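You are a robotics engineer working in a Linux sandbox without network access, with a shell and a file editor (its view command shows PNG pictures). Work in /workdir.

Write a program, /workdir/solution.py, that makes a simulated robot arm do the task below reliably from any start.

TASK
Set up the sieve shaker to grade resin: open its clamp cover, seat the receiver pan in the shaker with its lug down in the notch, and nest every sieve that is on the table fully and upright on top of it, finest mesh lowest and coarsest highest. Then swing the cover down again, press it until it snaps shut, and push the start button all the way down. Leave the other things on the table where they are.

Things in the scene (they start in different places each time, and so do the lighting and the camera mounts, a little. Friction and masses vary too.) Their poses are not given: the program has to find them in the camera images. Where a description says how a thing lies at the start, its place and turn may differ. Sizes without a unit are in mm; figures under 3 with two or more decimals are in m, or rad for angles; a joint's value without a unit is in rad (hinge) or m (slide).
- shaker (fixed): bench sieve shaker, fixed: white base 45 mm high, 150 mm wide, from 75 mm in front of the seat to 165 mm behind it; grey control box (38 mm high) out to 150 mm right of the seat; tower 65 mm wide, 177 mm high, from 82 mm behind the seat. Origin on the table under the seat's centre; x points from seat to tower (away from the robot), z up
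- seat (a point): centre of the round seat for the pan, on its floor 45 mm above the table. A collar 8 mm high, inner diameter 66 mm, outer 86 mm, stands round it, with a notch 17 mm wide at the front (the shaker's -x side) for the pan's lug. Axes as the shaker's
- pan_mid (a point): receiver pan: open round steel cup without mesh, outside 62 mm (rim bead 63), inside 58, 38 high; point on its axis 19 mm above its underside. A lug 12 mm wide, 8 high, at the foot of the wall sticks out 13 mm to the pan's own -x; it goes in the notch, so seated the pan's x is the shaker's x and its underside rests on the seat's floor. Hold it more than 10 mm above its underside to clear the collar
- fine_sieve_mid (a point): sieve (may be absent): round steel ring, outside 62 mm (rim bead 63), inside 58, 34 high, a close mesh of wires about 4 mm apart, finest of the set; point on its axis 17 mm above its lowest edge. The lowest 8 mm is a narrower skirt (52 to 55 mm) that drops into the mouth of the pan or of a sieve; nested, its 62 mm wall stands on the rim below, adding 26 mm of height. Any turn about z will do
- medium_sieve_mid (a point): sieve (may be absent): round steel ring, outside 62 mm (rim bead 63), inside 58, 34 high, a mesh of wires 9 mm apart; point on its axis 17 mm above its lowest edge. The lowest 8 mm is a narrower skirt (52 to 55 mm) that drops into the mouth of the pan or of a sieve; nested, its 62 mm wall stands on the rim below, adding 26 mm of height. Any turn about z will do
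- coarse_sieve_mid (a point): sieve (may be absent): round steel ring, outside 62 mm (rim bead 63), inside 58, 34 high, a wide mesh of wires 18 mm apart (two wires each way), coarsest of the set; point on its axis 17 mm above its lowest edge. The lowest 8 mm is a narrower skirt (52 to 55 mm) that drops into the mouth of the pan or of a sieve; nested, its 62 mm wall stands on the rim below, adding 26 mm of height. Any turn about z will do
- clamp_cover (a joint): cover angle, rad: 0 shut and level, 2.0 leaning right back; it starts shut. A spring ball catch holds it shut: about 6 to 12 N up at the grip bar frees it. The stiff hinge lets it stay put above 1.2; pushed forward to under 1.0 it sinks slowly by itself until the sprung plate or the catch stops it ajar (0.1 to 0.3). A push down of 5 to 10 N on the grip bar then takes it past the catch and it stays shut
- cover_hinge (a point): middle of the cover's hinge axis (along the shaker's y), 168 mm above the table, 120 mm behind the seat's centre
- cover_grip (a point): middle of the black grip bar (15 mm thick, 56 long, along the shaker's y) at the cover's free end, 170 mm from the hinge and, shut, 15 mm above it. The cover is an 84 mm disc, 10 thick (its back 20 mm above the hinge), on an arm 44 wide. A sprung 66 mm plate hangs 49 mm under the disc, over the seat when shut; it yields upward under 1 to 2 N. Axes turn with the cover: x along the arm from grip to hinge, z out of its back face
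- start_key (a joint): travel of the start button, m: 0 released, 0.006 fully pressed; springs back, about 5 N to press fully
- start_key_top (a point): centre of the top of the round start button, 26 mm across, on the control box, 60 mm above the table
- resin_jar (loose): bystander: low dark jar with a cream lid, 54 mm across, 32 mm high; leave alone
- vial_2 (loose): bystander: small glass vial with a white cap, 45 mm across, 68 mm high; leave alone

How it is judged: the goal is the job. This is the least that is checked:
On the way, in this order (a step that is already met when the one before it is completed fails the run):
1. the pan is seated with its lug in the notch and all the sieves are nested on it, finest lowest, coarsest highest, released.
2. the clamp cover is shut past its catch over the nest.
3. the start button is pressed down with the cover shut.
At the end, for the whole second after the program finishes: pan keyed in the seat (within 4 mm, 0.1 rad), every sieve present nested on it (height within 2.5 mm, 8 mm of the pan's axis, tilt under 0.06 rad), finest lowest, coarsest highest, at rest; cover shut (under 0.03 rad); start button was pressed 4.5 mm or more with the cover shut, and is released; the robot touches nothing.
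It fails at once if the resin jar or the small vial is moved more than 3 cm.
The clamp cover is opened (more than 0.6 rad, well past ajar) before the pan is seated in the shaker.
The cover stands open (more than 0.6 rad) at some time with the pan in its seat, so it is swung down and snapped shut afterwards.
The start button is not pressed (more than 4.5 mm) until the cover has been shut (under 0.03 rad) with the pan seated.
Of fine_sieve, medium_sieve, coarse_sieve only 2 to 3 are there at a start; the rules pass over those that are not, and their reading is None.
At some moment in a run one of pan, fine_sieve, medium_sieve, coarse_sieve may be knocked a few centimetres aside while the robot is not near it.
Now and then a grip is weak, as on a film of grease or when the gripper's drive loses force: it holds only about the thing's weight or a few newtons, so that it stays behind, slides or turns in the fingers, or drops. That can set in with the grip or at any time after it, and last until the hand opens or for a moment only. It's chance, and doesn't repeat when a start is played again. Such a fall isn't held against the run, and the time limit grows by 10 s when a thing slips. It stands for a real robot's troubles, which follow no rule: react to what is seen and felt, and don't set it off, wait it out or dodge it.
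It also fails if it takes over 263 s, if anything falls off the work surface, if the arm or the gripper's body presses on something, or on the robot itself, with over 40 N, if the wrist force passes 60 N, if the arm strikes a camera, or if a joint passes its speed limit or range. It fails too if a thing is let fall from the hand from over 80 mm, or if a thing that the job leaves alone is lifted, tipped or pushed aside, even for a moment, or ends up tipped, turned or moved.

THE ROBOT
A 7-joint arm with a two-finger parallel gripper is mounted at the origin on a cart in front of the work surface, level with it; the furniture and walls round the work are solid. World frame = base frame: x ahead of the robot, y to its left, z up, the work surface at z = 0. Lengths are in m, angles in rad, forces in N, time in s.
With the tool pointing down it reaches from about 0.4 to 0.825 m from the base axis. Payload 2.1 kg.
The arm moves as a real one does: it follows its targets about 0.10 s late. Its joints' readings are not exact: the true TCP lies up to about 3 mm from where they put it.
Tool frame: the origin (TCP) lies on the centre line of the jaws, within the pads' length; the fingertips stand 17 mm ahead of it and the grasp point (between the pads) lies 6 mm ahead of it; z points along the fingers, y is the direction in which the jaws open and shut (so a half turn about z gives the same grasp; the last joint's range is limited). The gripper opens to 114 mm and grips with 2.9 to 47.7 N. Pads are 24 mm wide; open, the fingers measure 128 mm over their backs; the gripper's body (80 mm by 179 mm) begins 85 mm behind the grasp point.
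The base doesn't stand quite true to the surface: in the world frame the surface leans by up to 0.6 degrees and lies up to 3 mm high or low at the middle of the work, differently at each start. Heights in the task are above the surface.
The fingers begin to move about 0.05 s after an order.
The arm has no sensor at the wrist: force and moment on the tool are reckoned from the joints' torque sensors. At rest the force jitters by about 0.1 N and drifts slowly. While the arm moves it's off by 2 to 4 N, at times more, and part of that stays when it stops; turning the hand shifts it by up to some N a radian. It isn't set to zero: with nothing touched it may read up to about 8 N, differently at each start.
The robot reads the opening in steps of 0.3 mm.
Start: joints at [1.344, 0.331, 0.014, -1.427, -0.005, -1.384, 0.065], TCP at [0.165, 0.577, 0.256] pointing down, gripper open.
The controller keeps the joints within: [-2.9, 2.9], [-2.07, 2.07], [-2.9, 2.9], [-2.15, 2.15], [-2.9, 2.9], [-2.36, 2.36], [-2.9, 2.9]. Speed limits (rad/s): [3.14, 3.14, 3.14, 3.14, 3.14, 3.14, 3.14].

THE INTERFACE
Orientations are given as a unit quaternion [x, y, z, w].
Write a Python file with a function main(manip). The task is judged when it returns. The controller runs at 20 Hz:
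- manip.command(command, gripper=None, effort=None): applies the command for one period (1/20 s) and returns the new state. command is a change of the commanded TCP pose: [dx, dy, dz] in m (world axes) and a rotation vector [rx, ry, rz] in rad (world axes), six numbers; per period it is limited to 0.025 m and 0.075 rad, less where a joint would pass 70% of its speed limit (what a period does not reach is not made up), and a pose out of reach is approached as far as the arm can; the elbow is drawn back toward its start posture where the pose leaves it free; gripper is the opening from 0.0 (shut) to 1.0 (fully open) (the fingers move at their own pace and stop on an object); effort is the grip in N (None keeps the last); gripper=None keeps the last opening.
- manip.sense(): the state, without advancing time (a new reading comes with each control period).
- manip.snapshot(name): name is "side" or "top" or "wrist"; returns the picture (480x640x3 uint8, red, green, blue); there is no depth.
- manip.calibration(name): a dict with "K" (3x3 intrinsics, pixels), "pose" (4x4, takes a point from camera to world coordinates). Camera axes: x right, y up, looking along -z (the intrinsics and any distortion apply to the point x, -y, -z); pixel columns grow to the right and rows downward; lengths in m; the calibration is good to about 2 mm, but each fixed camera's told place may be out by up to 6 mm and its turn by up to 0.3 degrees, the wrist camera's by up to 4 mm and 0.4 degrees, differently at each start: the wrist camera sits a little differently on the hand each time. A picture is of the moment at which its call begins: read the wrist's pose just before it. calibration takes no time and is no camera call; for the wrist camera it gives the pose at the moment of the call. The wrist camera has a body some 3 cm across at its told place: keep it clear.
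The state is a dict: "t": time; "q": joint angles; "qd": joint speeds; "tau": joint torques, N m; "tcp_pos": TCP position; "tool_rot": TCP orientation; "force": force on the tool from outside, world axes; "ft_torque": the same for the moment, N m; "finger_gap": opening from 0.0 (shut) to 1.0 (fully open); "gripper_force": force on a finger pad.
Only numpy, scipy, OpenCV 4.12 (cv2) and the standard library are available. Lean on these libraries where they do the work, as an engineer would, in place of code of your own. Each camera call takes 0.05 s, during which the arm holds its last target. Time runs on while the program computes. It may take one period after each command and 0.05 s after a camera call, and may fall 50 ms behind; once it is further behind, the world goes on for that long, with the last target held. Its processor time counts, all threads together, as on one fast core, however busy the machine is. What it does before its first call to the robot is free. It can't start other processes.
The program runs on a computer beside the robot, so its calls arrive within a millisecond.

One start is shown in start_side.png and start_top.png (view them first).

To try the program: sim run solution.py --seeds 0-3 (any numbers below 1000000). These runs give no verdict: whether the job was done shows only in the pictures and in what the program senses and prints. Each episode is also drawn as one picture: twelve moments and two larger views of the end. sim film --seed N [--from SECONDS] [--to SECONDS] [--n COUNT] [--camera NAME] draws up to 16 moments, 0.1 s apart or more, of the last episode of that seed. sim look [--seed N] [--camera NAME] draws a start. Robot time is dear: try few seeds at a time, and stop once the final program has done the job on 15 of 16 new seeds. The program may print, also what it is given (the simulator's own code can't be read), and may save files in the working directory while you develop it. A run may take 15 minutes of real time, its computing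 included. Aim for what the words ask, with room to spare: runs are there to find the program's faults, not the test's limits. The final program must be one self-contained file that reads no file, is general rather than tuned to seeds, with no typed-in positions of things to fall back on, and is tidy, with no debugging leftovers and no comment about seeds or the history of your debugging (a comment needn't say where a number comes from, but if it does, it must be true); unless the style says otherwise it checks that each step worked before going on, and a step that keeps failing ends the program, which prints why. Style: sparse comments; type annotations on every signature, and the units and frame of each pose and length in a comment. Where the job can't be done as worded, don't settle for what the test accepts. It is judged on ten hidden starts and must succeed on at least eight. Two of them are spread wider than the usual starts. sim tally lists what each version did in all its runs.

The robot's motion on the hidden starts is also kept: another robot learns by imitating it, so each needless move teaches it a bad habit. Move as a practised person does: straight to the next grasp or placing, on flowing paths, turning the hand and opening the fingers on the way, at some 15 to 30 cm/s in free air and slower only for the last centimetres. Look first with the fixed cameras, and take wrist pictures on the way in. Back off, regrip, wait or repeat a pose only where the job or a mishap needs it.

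View /workdir/start_side.png

View /workdir/start_top.png

```bash
cd /workdir; ls -la; sim --help; sim run --help; sim look --help; sim film --help; nproc; python3 -c "import cv2,scipy,numpy;print(cv2.__version__,scipy.__version__,numpy.__version__)"
```

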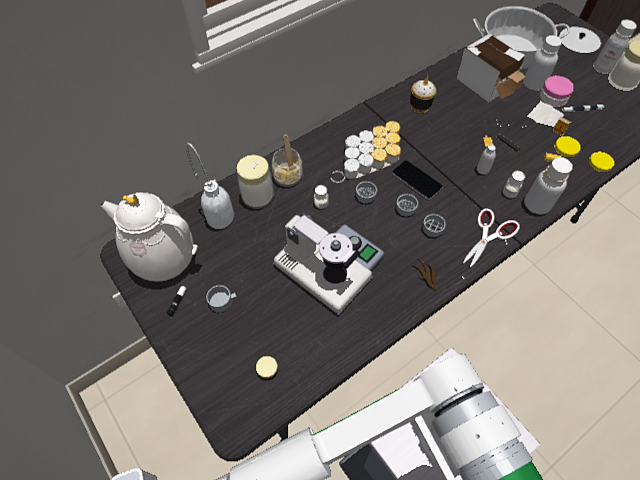

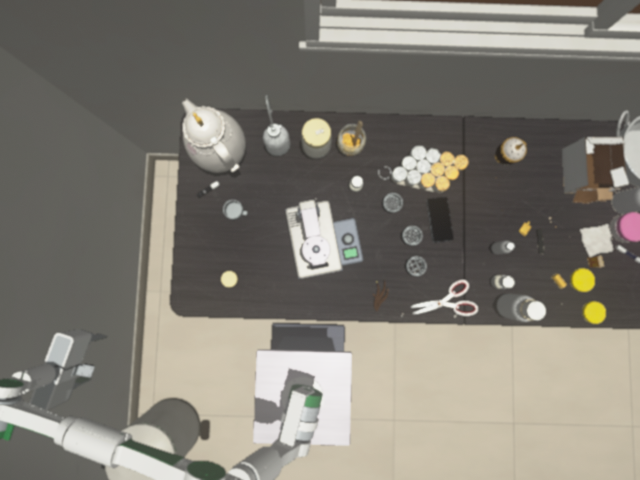

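```text
total 772
drwxr-xr-x  3 agent agent   4096 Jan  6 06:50 .
drwxr-xr-x 23 root  root    4096 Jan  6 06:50 ..
drwxr-xr-x  2 agent agent   4096 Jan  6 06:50 pics
-rw-r--r--  1 agent agent 468349 Jan  1  1970 start_side.png
-rw-r--r--  1 agent agent 304866 Jan  1  1970 start_top.png
usage: sim [-h] {run,look,film,tally} ...

positional arguments:
  {run,look,film,tally}

options:
  -h, --help            show this help message and exit
usage: sim run [-h] [--seeds SEEDS] [--film] program

positional arguments:
  program

options:
  -h, --help     show this help message and exit
  --seeds SEEDS
  --film
usage: sim look [-h] [--seed SEED] [--camera CAMERA]

options:
  -h, --help       show this help message and exit
  --seed SEED
  --camera CAMERA
usage: sim film [-h] [--seed SEED] [--from START] [--to STOP] [--n N]
                [--camera CAMERA]

options:
  -h, --help       show this help message and exit
  --seed SEED
  --from START
  --to STOP
  --n N
  --camera CAMERA
4
4.12.0 1.16.1 2.3.5
```

```bash
cd /workdir; mkdir -p d; cat > probe.py <<'E'
import numpy as np, cv2, pickle, time, os
def main(m):
    s=m.sense()
    out={'s':s}
    for n in ('top','side','wrist'):
        out[n]=(m.snapshot(n),m.calibration(n))
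    k=len([f for f in os.listdir('/workdir/d') if f.startswith('p')])
    pickle.dump(out,open(f'/workdir/d/p{time.time_ns()}.pkl','wb'))
    np.set_printoptions(precision=4,suppress=True)
    print(s)
    for n in ('top','side','wrist'): print(n,out[n][1])
E
sim run probe.py --seeds 0-1; ls d pics; sim tally
```

```text
seed 0: ran (1.57 s, 0.12 s of it while the program computed)
  peaks (forces smoothed over 0.04 s; joint_speed as a share of its limit): {'wrist_N': 0.01, 'joint_speed': 0.0}
  printed:
    {'t': 0.0, 'q': array([ 1.3439,  0.3306,  0.0173, -1.4273, -0.0001, -1.3803,  0.0659]), 'qd': array([-0.0011, -0.0007, -0.0006,  0.0005,  0.0017,  0.0019,  0.0004]), 'tau': array([  1.0112, -25.9319,  -0.0868,  12.9325,   0.1005,  -0.6287,
            -0.0689]), 'tcp_pos': array([0.1617, 0.579 , 0.2552]), 'tool_rot': array([ 0.7978,  0.6029, -0.0005, -0.0032]), 'force': array([ 1.9965,  1.734 , -2.7702]), 'ft_torque': array([ 0.2213, -0.4571, -0.1273]), 'gripper_force': 0.0, 'finger_gap': 1.0000176149374669}
    top {'K': array([[424.9522,   0.    , 320.8782],
           [  0.    , 424.9522, 233.9574],
           [  0.    ,   0.    ,   1.    ]]), 'pose': array([[ 0.0027,  0.9958, -0.0912,  0.4011],
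           [-1.    ,  0.0023, -0.0041, -0.0304],
           [-0.0039,  0.0913,  0.9958,  1.4677],
           [ 0.    ,  0.    ,  0.    ,  1.    ]])}
    side {'K': array([[506.1244,   0.    , 325.7177],
           [  0.    , 506.1244, 242.1389],
           [  0.    ,   0.    ,   1.    ]]), 'pose': array([[-0.641 ,  0.6508, -0.4069, -0.0357],
           [-0.7674, -0.5524,  0.3255,  0.3765],
           [-0.0129,  0.521 ,  0.8535,  1.2588],
           [ 0.    ,  0.    ,  0.    ,  1.    ]])}
    wrist {'K': array([[340.6007,   0.    , 322.4012],
           [  0.    , 340.6007, 243.183 ],
           [  0.    ,   0.    ,   1.    ]]), 'pose': array([[ 0.962 ,  0.2628,  0.0737,  0.1864],
           [-0.2728,  0.9321,  0.2384,  0.6494],
           [-0.006 , -0.2495,  0.9684,  0.4185],
           [ 0.    ,  0.    ,  0.    ,  1.    ]])}
seed 1: ran (1.67 s, 0.22 s of it while the program computed)
  peaks (forces smoothed over 0.04 s; joint_speed as a share of its limit): {'wrist_N': 0.19, 'joint_speed': 0.0}
  printed:
    {'t': 0.0, 'q': array([ 1.3452,  0.3306,  0.0174, -1.4273, -0.0046, -1.3803,  0.0669]), 'qd': array([ 0.0036, -0.0002,  0.0011,  0.0011,  0.0044,  0.0017, -0.0008]), 'tau': array([  0.1946, -23.7543,  -0.3468,  13.7821,  -0.5719,   0.6018,
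            -0.0549]), 'tcp_pos': array([0.1624, 0.579 , 0.2554]), 'tool_rot': array([ 0.7974,  0.6034,  0.0009, -0.0016]), 'force': array([-0.3229, -3.1527, -0.7548]), 'ft_torque': array([-0.1312,  0.0369, -0.1184]), 'gripper_force': 0.0, 'finger_gap': 1.0000176149374669}
    top {'K': array([[424.9522,   0.    , 320.8782],
           [  0.    , 424.9522, 233.9574],
           [  0.    ,   0.    ,   1.    ]]), 'pose': array([[-0.0192,  0.9981, -0.0591,  0.4127],
           [-0.9998, -0.0189,  0.0069, -0.0321],
           [ 0.0058,  0.0592,  0.9982,  1.4612],
           [ 0.    ,  0.    ,  0.    ,  1.    ]])}
    side {'K': array([[506.1244,   0.    , 325.7177],
           [  0.    , 506.1244, 242.1389],
           [  0.    ,   0.    ,   1.    ]]), 'pose': array([[-0.6596,  0.6494, -0.3783, -0.0077],
           [-0.7516, -0.5681,  0.3353,  0.3892],
           [ 0.0029,  0.5055,  0.8628,  1.2809],
           [ 0.    ,  0.    ,  0.    ,  1.    ]])}
    wrist {'K': array([[340.6007,   0.    , 322.4012],
           [  0.    , 340.6007, 243.183 ],
           [  0.    ,   0.    ,   1.    ]]), 'pose': array([[ 0.9625,  0.2623,  0.0692,  0.1859],
           [-0.2712,  0.9322,  0.2395,  0.6496],
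           [-0.0017, -0.2493,  0.9684,  0.4187],
           [ 0.    ,  0.    ,  0.    ,  1.    ]])}
2 run
d:
p1799218304285071378.pkl
p1799218307516636124.pkl

pics:
version 1, probe.py: 2 runs, on seeds 0-1; peak wrist force 0 N, highest fall 0 mm, largest shift of a thing to be left alone 0 mm
The program as it stands hasn't run.
```

```bash
cd /workdir; sim run probe.py --seeds 2-15 | grep -c ran; ls pics; cat > v.py <<'E'
import pickle,glob,cv2,numpy as np
fs=sorted(glob.glob('d/p1*.pkl'))
D=[pickle.load(open(f,'rb')) for f in fs]
for i,d in enumerate(D): pickle.dump(d,open(f'd/s{i}.pkl','wb'))
for k in range(0,16,4):
    rows=[np.hstack([D[i][n][0] for n in('top','side')]) for i in range(k,k+4)]
    cv2.imwrite(f'o{k}.png',np.vstack(rows)[...,::-1])
cv2.imwrite('w.png',D[0]['wrist'][0][...,::-1])
E
python3 v.py
```

View /workdir/o0.png

View /workdir/o4.png

View /workdir/w.png

```text
14
```

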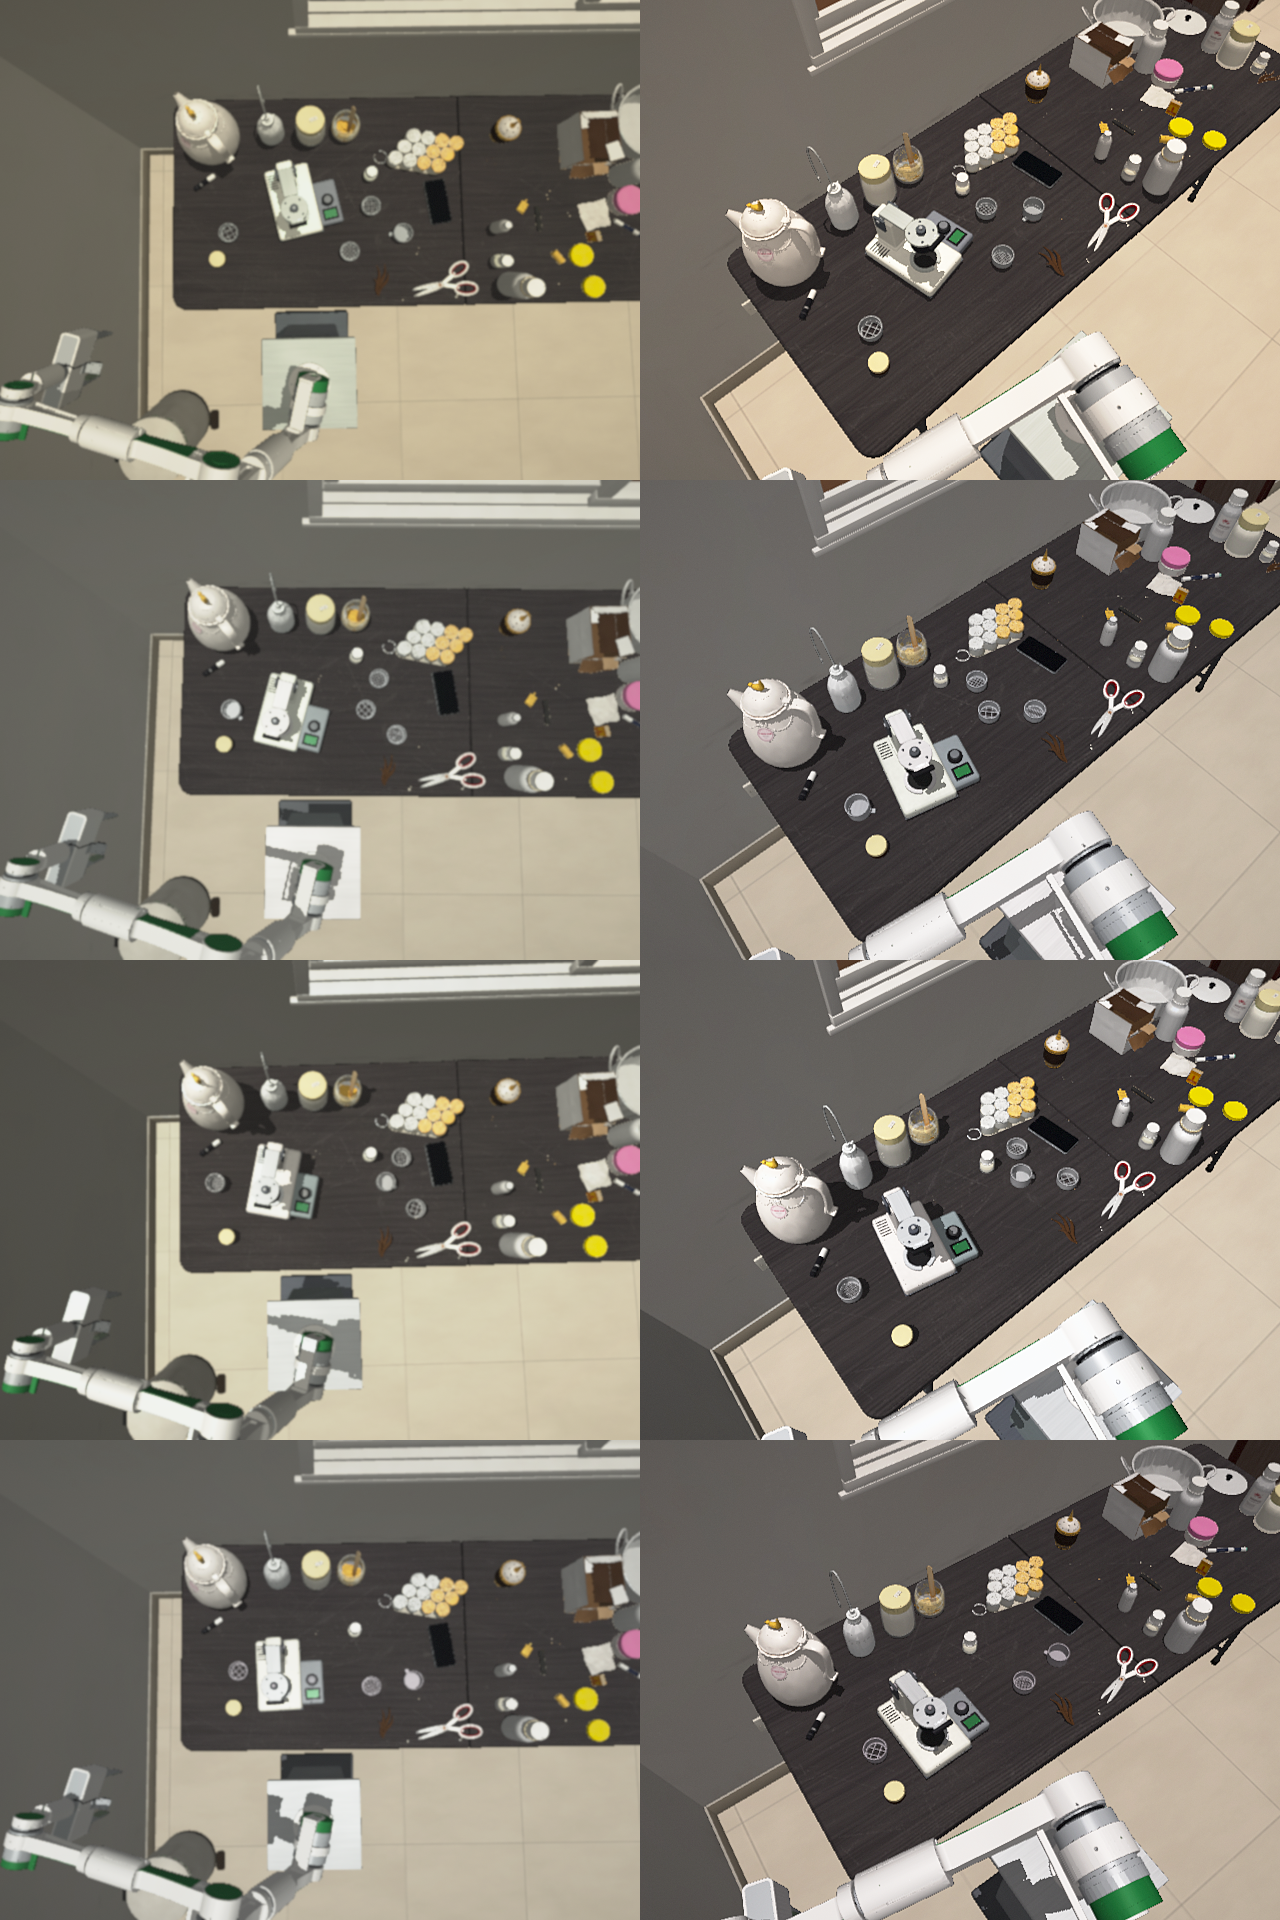

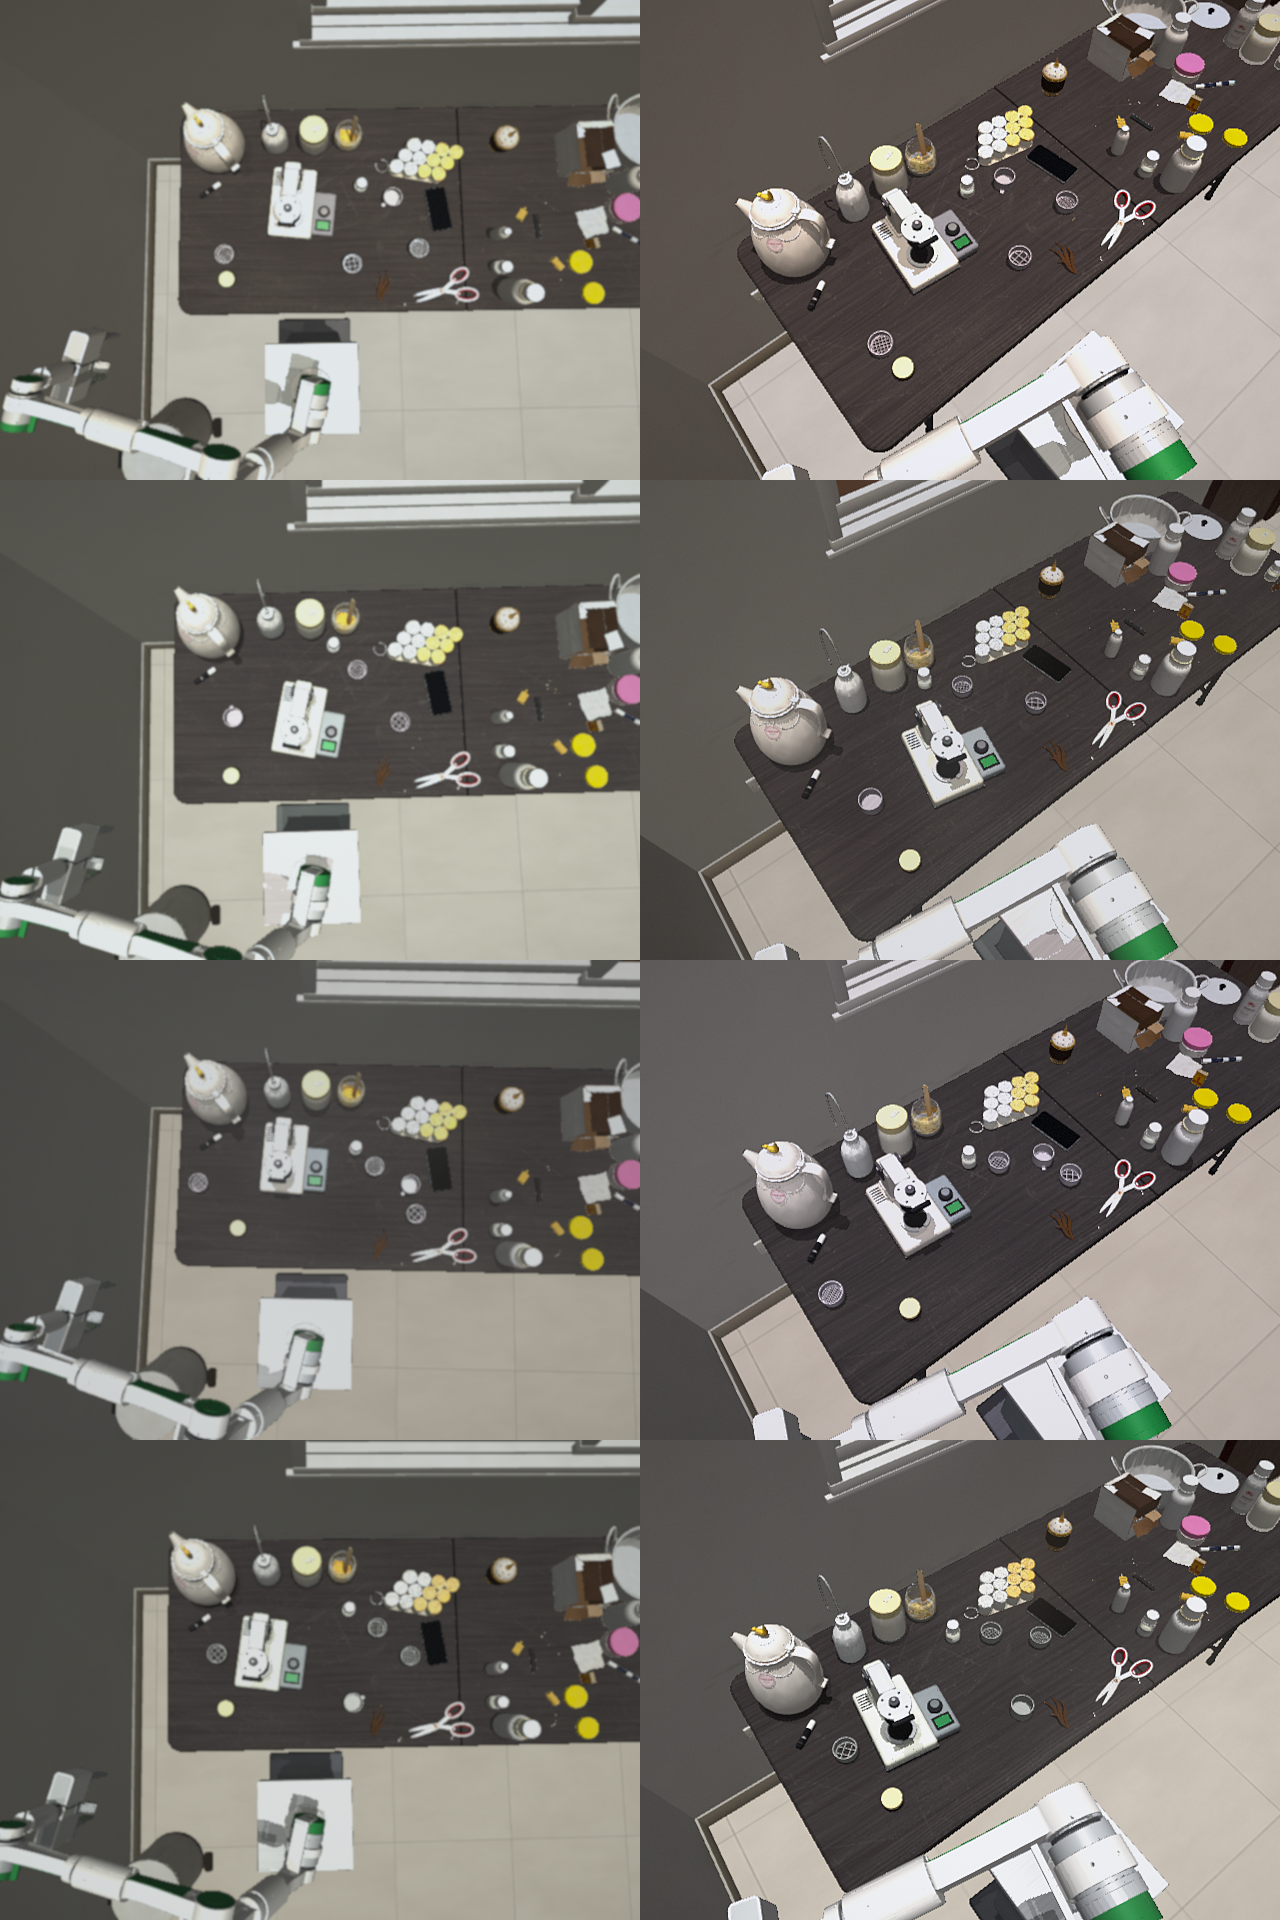

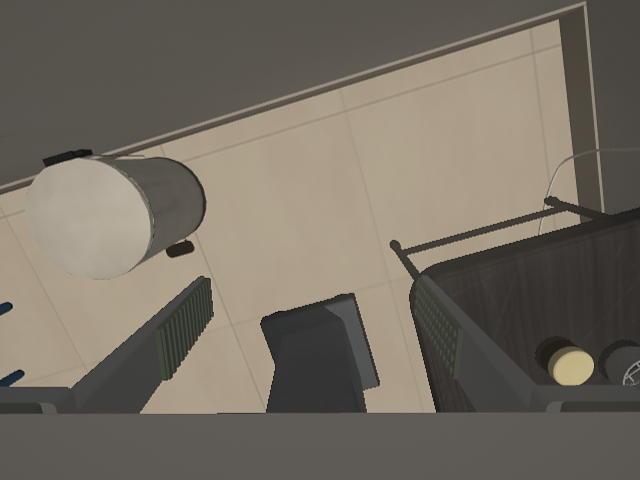

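```bash
cd /workdir; cat > u.py <<'E'
import pickle,cv2,numpy as np
from scipy.spatial.transform import Rotation as R
def load(i): return pickle.load(open(f'd/s{i}.pkl','rb'))
def proj(c,P):
    T=c['pose'];p=(np.asarray(P)-T[:3,3])@T[:3,:3]
    p=p*[1,-1,-1];u=p@c['K'].T
    return u[...,:2]/u[...,2:]
def rect(im,c,z,x0=.25,x1=.95,y0=-.55,y1=.5,r=.0016):
    X,Y=np.meshgrid(np.arange(x1,x0,-r),np.arange(y1,y0,-r),indexing='ij')
    u=proj(c,np.stack([X,Y,np.full_like(X,z)],-1)).astype('f4')
    return cv2.remap(im,u[...,0],u[...,1],cv2.INTER_CUBIC)
E
python3 -c "
from u import *
ims=[]
for i in range(8,16):
    d=load(i); im=rect(*d['side'],.03)
    for x in np.arange(.3,.95,.1): cv2.putText(im,'%.1f'%x,(0,int((.95-x)/.0016)),0,.4,(255,0,0))
    for y in np.arange(-.5,.5,.1): cv2.putText(im,'|%.1f'%y,(int((.5-y)/.0016),430),0,.4,(255,0,0))
    ims.append(im)
cv2.imwrite('a.png',np.vstack([np.hstack(ims[k:k+2]) for k in range(0,8,2)])[...,::-1])
d=load(0);s=d['s'];T=np.eye(4);T[:3,:3]=R.from_quat(s['tool_rot']).as_matrix();T[:3,3]=s['tcp_pos']
np.set_printoptions(precision=4,suppress=True)
print(T);print(np.linalg.inv(T)@d['wrist'][1]['pose'])
cv2.imwrite('b.png',cv2.resize(d['side'][0][170:350,200:430,::-1],None,fx=5,fy=5,interpolation=cv2.INTER_CUBIC))
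"
```

View /workdir/a.png

View /workdir/b.png

```text
[[ 0.2718  0.9624 -0.0004  0.1624]
 [ 0.9624 -0.2717  0.0036  0.579 ]
 [ 0.0033 -0.0014 -1.      0.2554]
 [ 0.      0.      0.      1.    ]]
[[ 0.0005  0.9676  0.2525  0.075 ]
 [ 1.     -0.0006  0.0002  0.0032]
 [ 0.0003  0.2525 -0.9676 -0.163 ]
 [ 0.      0.      0.      1.    ]]
```

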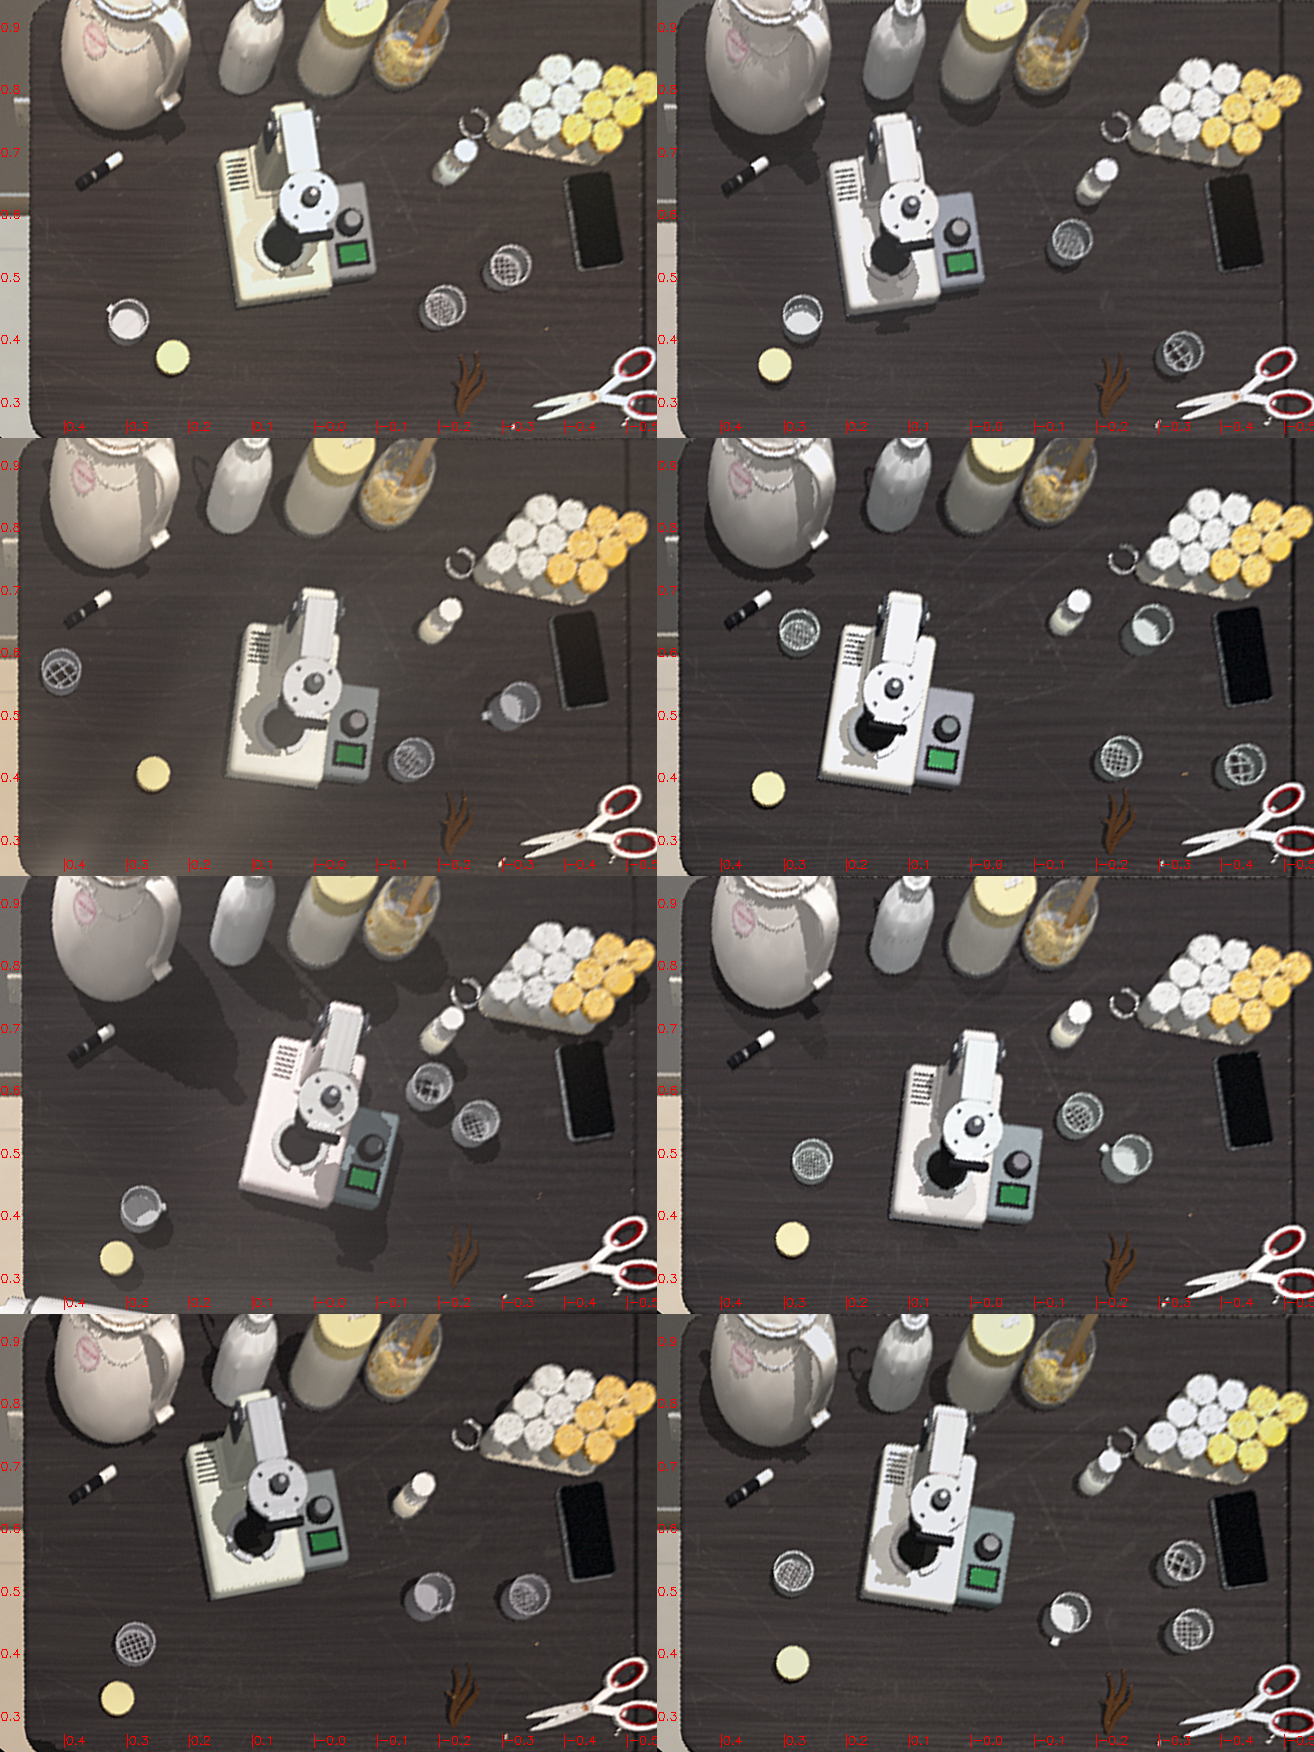

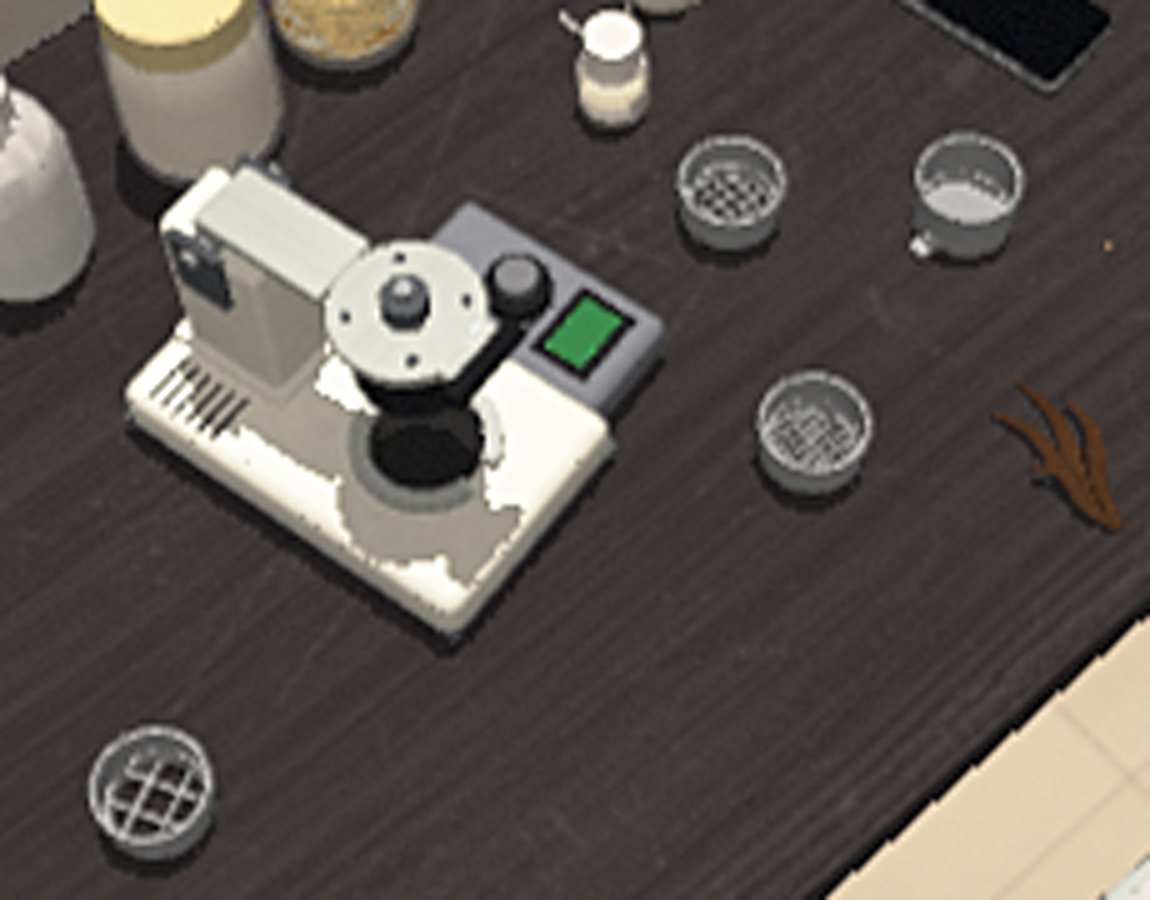

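```bash
cd /workdir; python3 -c "
from u import *
d=load(0)
def ray(c,u,z):
    v=np.linalg.inv(c['K'])@[u[0],u[1],1]*[1,-1,-1];v=c['pose'][:3,:3]@v;o=c['pose'][:3,3];return (o+v*(z-o[2])/v[2]).round(3)
c=d['side'][1]
for n,u,z in [('disc',(405,310),.188),('seat',(425,442),.047),('btn',(520,275),.06),('disp',(583,333),.04),('c',(152,785),.034),('f',(813,420),.034),('m',(731,182),.034),('p',(968,175),.038),('bl',(130,390),.045),('fl',(450,618),.045)]:
    print(n,ray(c,(200+(u[0]-2)/5,170+(u[1]-2)/5),z))
"
```

```text
disc [0.57  0.03  0.188]
seat [0.57  0.029 0.047]
btn [ 0.613 -0.076  0.06 ]
disp [ 0.569 -0.086  0.04 ]
c [0.512 0.26  0.034]
f [ 0.443 -0.148  0.034]
m [ 0.593 -0.223  0.034]
p [ 0.502 -0.33   0.038]
bl [0.706 0.132 0.045]
fl [0.479 0.086 0.045]
```

```bash
cd /workdir; cat > ex.py <<'E'
import numpy as np, cv2, pickle
from scipy.spatial.transform import Rotation as R
def down(yaw,tilt=0): return R.from_euler('z',yaw)*R.from_euler('y',-tilt)*R.from_euler('x',np.pi)
class A:
    def __init__(s,m):
        s.m=m;s.s=m.sense();s.p=np.array(s.s['tcp_pos']);s.r=R.from_quat(s.s['tool_rot']);s.log=[];s.pics=[];s.g=None;s.e=None
    def step(s,p,r):
        s.s=s.m.command(np.r_[p-s.p,(r*s.r.inv()).as_rotvec()],s.g,s.e);s.p=np.array(p);s.r=r;s.log.append((s.p,r.as_quat(),s.s))
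    def go(s,p,r,v=.25,w=1.):
        p=np.array(p);p0=s.p;r0=s.r;rv=(r*r0.inv()).as_rotvec()
        n=int(max(np.linalg.norm(p-p0)/v,np.linalg.norm(rv)/w)*20*1.4)+3
        for i in range(1,n+1):
            u=.5-.5*np.cos(np.pi*i/n);s.step(p0+(p-p0)*u,R.from_rotvec(rv*u)*r0)
    def wait(s,n):
        for i in range(n): s.step(s.p,s.r)
    def pic(s,n='wrist'):
        st=s.m.sense();c=s.m.calibration(n);s.pics.append((s.m.snapshot(n),c,st))
        print(len(s.pics)-1,st['t'],(st['tcp_pos']-s.p)*1e3,(R.from_quat(st['tool_rot'])*s.r.inv()).as_rotvec(),st['q'],st['force'],st['finger_gap'],st['gripper_force'])
def main(m):
    np.set_printoptions(precision=3,suppress=True,linewidth=200)
    a=A(m);y=.2
    S=lambda x,yy,z:np.array([.57,.03,0])+R.from_euler('z',y).apply([x,yy,z])
    a.go([.42,.25,.3],down(.6));a.pic()
    a.go(S(-.09,0,.3),down(y));a.wait(6);a.pic()
    a.go(S(-.05,0,.25),down(y));a.wait(6);a.pic()
    a.go(S(-.05,0,.22),down(y));a.wait(6);a.pic()
    a.go(S(-.1,-.1,.25),down(y));a.wait(6);a.pic()
    a.go([.42,-.3,.15],down(0));a.wait(6);a.pic()
    a.go([.5,-.33,.08],down(0));a.wait(6);a.pic()
    a.go([.53,-.22,.12],down(0));a.wait(6);a.pic()
    a.g=.55
    a.go([.40,-.15,.12],down(0));a.wait(6);a.pic()
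    a.go([.44,-.15,.35],down(0));a.g=0;a.wait(16);a.pic()
    a.go([.6,0,.36],down(0));
    for x in (.72,.76,.8,.84):
        a.go([x,0,.36],down(0));a.wait(6);a.pic()
    pickle.dump((a.log,a.pics),open('/workdir/d/ex.pkl','wb'))
E
sim run ex.py --seeds 0; python3 -c "
from u import *
log,P=pickle.load(open('d/ex.pkl','rb'))
cv2.imwrite('a.png',np.vstack([np.hstack([p[0] for p in P[k:k+2]]) for k in range(0,6,2)])[...,::-1])
cv2.imwrite('b.png',np.vstack([np.hstack([p[0] for p in P[k:k+2]]) for k in range(6,10,2)])[...,::-1])
np.set_printoptions(precision=3,suppress=True,linewidth=200)
for p,q,s in log[:90:3]: print(round(s['t'],2),p,(s['tcp_pos']-p)*1e3,s['force'])
print([round(s['finger_gap'],2) for p,q,s in log if .001<s['finger_gap']<.54])
"
```

View /workdir/a.png

View /workdir/b.png

```text
seed 0: ran (20.6 s)
  peaks (forces smoothed over 0.04 s; joint_speed as a share of its limit): {'wrist_N': 1.6, 'joint_speed': 0.7}
  printed:
    0 2.5 [ 2.089 -1.903  0.244] [-0.006 -0.001 -0.001] [ 0.856  0.133 -0.272 -1.584  0.03  -1.432 -0.017] [ 6.241 -0.585 -5.224] 1.0000176149374669 0.0
    1 4.35 [ 3.39  -1.09  -0.373] [-0.007  0.003  0.   ] [ 0.407  0.136 -0.337 -1.586  0.039 -1.43  -0.133] [ 7.34  -4.587 -5.751] 1.0000176149374669 0.0
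    2 5.2 [ 3.407 -1.94  -0.972] [-0.007  0.003 -0.001] [ 0.322  0.228 -0.254 -1.593  0.052 -1.332 -0.137] [ 5.797 -5.083 -2.405] 1.0000176149374669 0.0
    3 5.85 [ 2.916 -1.953  0.151] [-0.006  0.002 -0.001] [ 0.289  0.235 -0.214 -1.647  0.045 -1.267 -0.132] [ 8.082 -3.544 -2.917] 1.0000176149374669 0.0
    4 6.95 [ 3.556  0.202 -0.352] [-0.006  0.001  0.004] [ 0.1    0.173 -0.225 -1.652  0.034 -1.321 -0.335] [ 6.613 -3.975 -2.606] 1.0000176149374669 0.0
    5 8.8 [ 3.483 -1.403 -0.726] [-0.005  0.005  0.001] [-0.327  0.294 -0.26  -1.749  0.076 -1.11  -0.61 ] [ 8.581 -5.517 -3.201] 1.0000176149374669 0.0
    6 9.9 [ 2.785 -2.143 -0.177] [-0.006  0.003 -0.002] [-0.413  0.498 -0.144 -1.62   0.072 -1.029 -0.575] [ 7.404 -7.106 -1.867] 1.0000176149374669 0.0
    7 11.05 [ 3.188 -1.331  0.206] [-0.006  0.003 -0.002] [-0.259  0.397 -0.086 -1.661  0.03  -1.086 -0.351] [ 8.652 -6.245 -4.014] 1.0000176149374669 0.0
    8 12.35 [ 3.189 -2.177  0.612] [-0.006  0.002 -0.002] [-0.165  0.119 -0.112 -2.02   0.008 -1.003 -0.28 ] [ 8.105 -4.762 -2.587] 0.5491280605953849 0.0
    9 14.65 [ 2.865 -2.048  0.21 ] [-0.006  0.003 -0.001] [-0.186  0.043 -0.064 -1.562 -0.004 -1.539 -0.248] [ 6.478 -4.781 -4.092] 0.00503787211555399 0.0
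    10 17.15 [ 3.084 -1.093  0.465] [-0.006  0.002 -0.001] [-0.019  0.605  0.16  -0.781 -0.098 -1.763  0.095] [ 7.842 -6.391 -2.952] 0.00503787211555399 0.0
    11 17.85 [ 2.849 -4.44   0.684] [-0.006  0.002 -0.005] [-0.016  0.737  0.19  -0.555 -0.139 -1.858  0.091] [ 6.305 -3.943 -4.919] 0.00503787211555399 0.0
    12 18.55 [ 0.784  2.17  -1.004] [-0.01   0.003  0.009] [ 0.007  0.948  0.484 -0.136 -0.456 -2.075  0.065] [ 8.307 -5.725 -2.052] 0.00503787211555399 0.0
    13 19.25 [-31.685  -4.876 -10.125] [-0.014  0.015  0.004] [-0.135  0.945  1.269 -0.229 -1.142 -2.129  0.109] [ 8.739 -4.664 -3.436] 0.00503787211555399 0.0
seed 0 drawn, picture: /workdir/pics/film_17_0.png
1 run
0.05 [0.162 0.579 0.255] [-0.26   0.335 -0.029] [ 2.165  1.655 -2.824]
0.2 [0.166 0.574 0.256] [-3.68   4.802  0.854] [-0.088  2.045 -3.871]
0.35 [0.174 0.563 0.257] [-4.783  7.363  0.915] [-0.097  2.744 -2.809]
0.5 [0.186 0.548 0.26 ] [-5.622  8.582 -0.23 ] [ 1.308  2.478 -4.136]
0.65 [0.202 0.527 0.262] [-6.96  10.617 -0.915] [ 1.524  3.755 -2.131]
0.8 [0.222 0.503 0.266] [-8.385 12.577 -1.335] [ 1.786  3.553 -3.766]
0.95 [0.243 0.475 0.269] [-9.568 14.337 -1.615] [ 1.794  2.147 -3.395]
1.1 [0.267 0.445 0.273] [-10.403  15.543  -1.8  ] [ 2.755  2.736 -4.223]
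1.25 [0.291 0.415 0.278] [-10.884  15.979  -1.909] [ 2.944  0.939 -2.343]
1.4 [0.315 0.384 0.282] [-10.867  15.85   -1.939] [ 3.681  4.304 -4.447]
1.55 [0.338 0.354 0.286] [-10.327  15.077  -1.864] [ 3.989  2.081 -4.407]
1.7 [0.36  0.326 0.29 ] [-9.282 13.534 -1.759] [ 3.252  0.56  -3.444]
1.85 [0.379 0.302 0.293] [-8.532  9.779 -3.329] [ 5.659  0.411 -3.947]
2.0 [0.395 0.281 0.296] [-6.759  6.644 -2.701] [ 4.447  1.326 -5.746]
2.15 [0.408 0.266 0.298] [-4.362  5.114 -0.477] [ 5.084  1.601 -4.63 ]
2.3 [0.416 0.255 0.299] [-1.873  3.    -0.127] [ 4.418  1.86  -3.674]
2.45 [0.42 0.25 0.3 ] [ 1.207 -0.851  0.14 ] [ 5.694  0.43  -3.572]
2.65 [0.421 0.247 0.3  ] [2.245 0.316 0.156] [ 7.009 -0.566 -4.158]
2.8 [0.424 0.234 0.3  ] [0.923 9.692 0.59 ] [ 6.297 -0.127 -4.026]
2.95 [0.43  0.211 0.3  ] [-0.966 15.248  0.509] [ 6.786  0.955 -1.933]
3.1 [0.438 0.179 0.3  ] [-1.822 17.735  0.521] [ 6.879  0.091 -3.516]
3.25 [0.448 0.143 0.3  ] [-2.298 19.317  0.635] [ 7.066 -0.763 -2.755]
3.4 [0.457 0.106 0.3  ] [-2.354 19.199  0.862] [ 5.376 -0.392 -3.25 ]
3.55 [0.466 0.072 0.3  ] [-3.932 16.398  0.231] [ 6.164 -1.265 -4.671]
3.7 [0.474 0.043 0.3  ] [-3.323 10.91  -0.08 ] [ 8.06  -2.665 -4.136]
3.85 [0.479 0.022 0.3  ] [-2.069  5.806 -0.088] [ 6.61  -3.745 -2.506]
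4.0 [0.482 0.013 0.3  ] [ 0.044 -0.799  0.205] [ 6.676 -1.705 -2.992]
4.15 [0.482 0.012 0.3  ] [ 1.952 -3.584  0.236] [ 7.525 -1.632 -3.358]
4.3 [0.482 0.012 0.3  ] [ 3.072 -1.718 -0.284] [ 8.822 -3.687 -4.7  ]
4.5 [0.486 0.013 0.295] [ 0.357 -1.035  4.712] [ 7.603 -4.895 -4.207]
[0.52, 0.48, 0.42, 0.36, 0.3, 0.24, 0.19, 0.13, 0.07, 0.02, 0.01, 0.01, 0.01, 0.01, 0.01, 0.01, 0.01, 0.01, 0.01, 0.01, 0.01, 0.01, 0.01, 0.01, 0.01, 0.01, 0.01, 0.01, 0.01, 0.01, 0.01, 0.01, 0.01, 0.01, 0.01, 0.01, 0.01, 0.01, 0.01, 0.01, 0.01, 0.01, 0.01, 0.01, 0.01, 0.01, 0.01, 0.01, 0.01, 0.01, 0.01, 0.01, 0.01, 0.01, 0.01, 0.01, 0.01, 0.01, 0.01, 0.01, 0.01, 0.01, 0.01, 0.01, 0.01, 0.01, 0.01, 0.01, 0.01, 0.01, 0.01, 0.01, 0.01, 0.01, 0.01, 0.01, 0.01, 0.01, 0.01, 0.01, 0.01, 0.01, 0.01, 0.01, 0.01, 0.01, 0.01, 0.01, 0.01, 0.01, 0.01, 0.01, 0.01, 0.01, 0.01, 0.01, 0.01, 0.01, 0.01, 0.01, 0.01, 0.01, 0.01]
```

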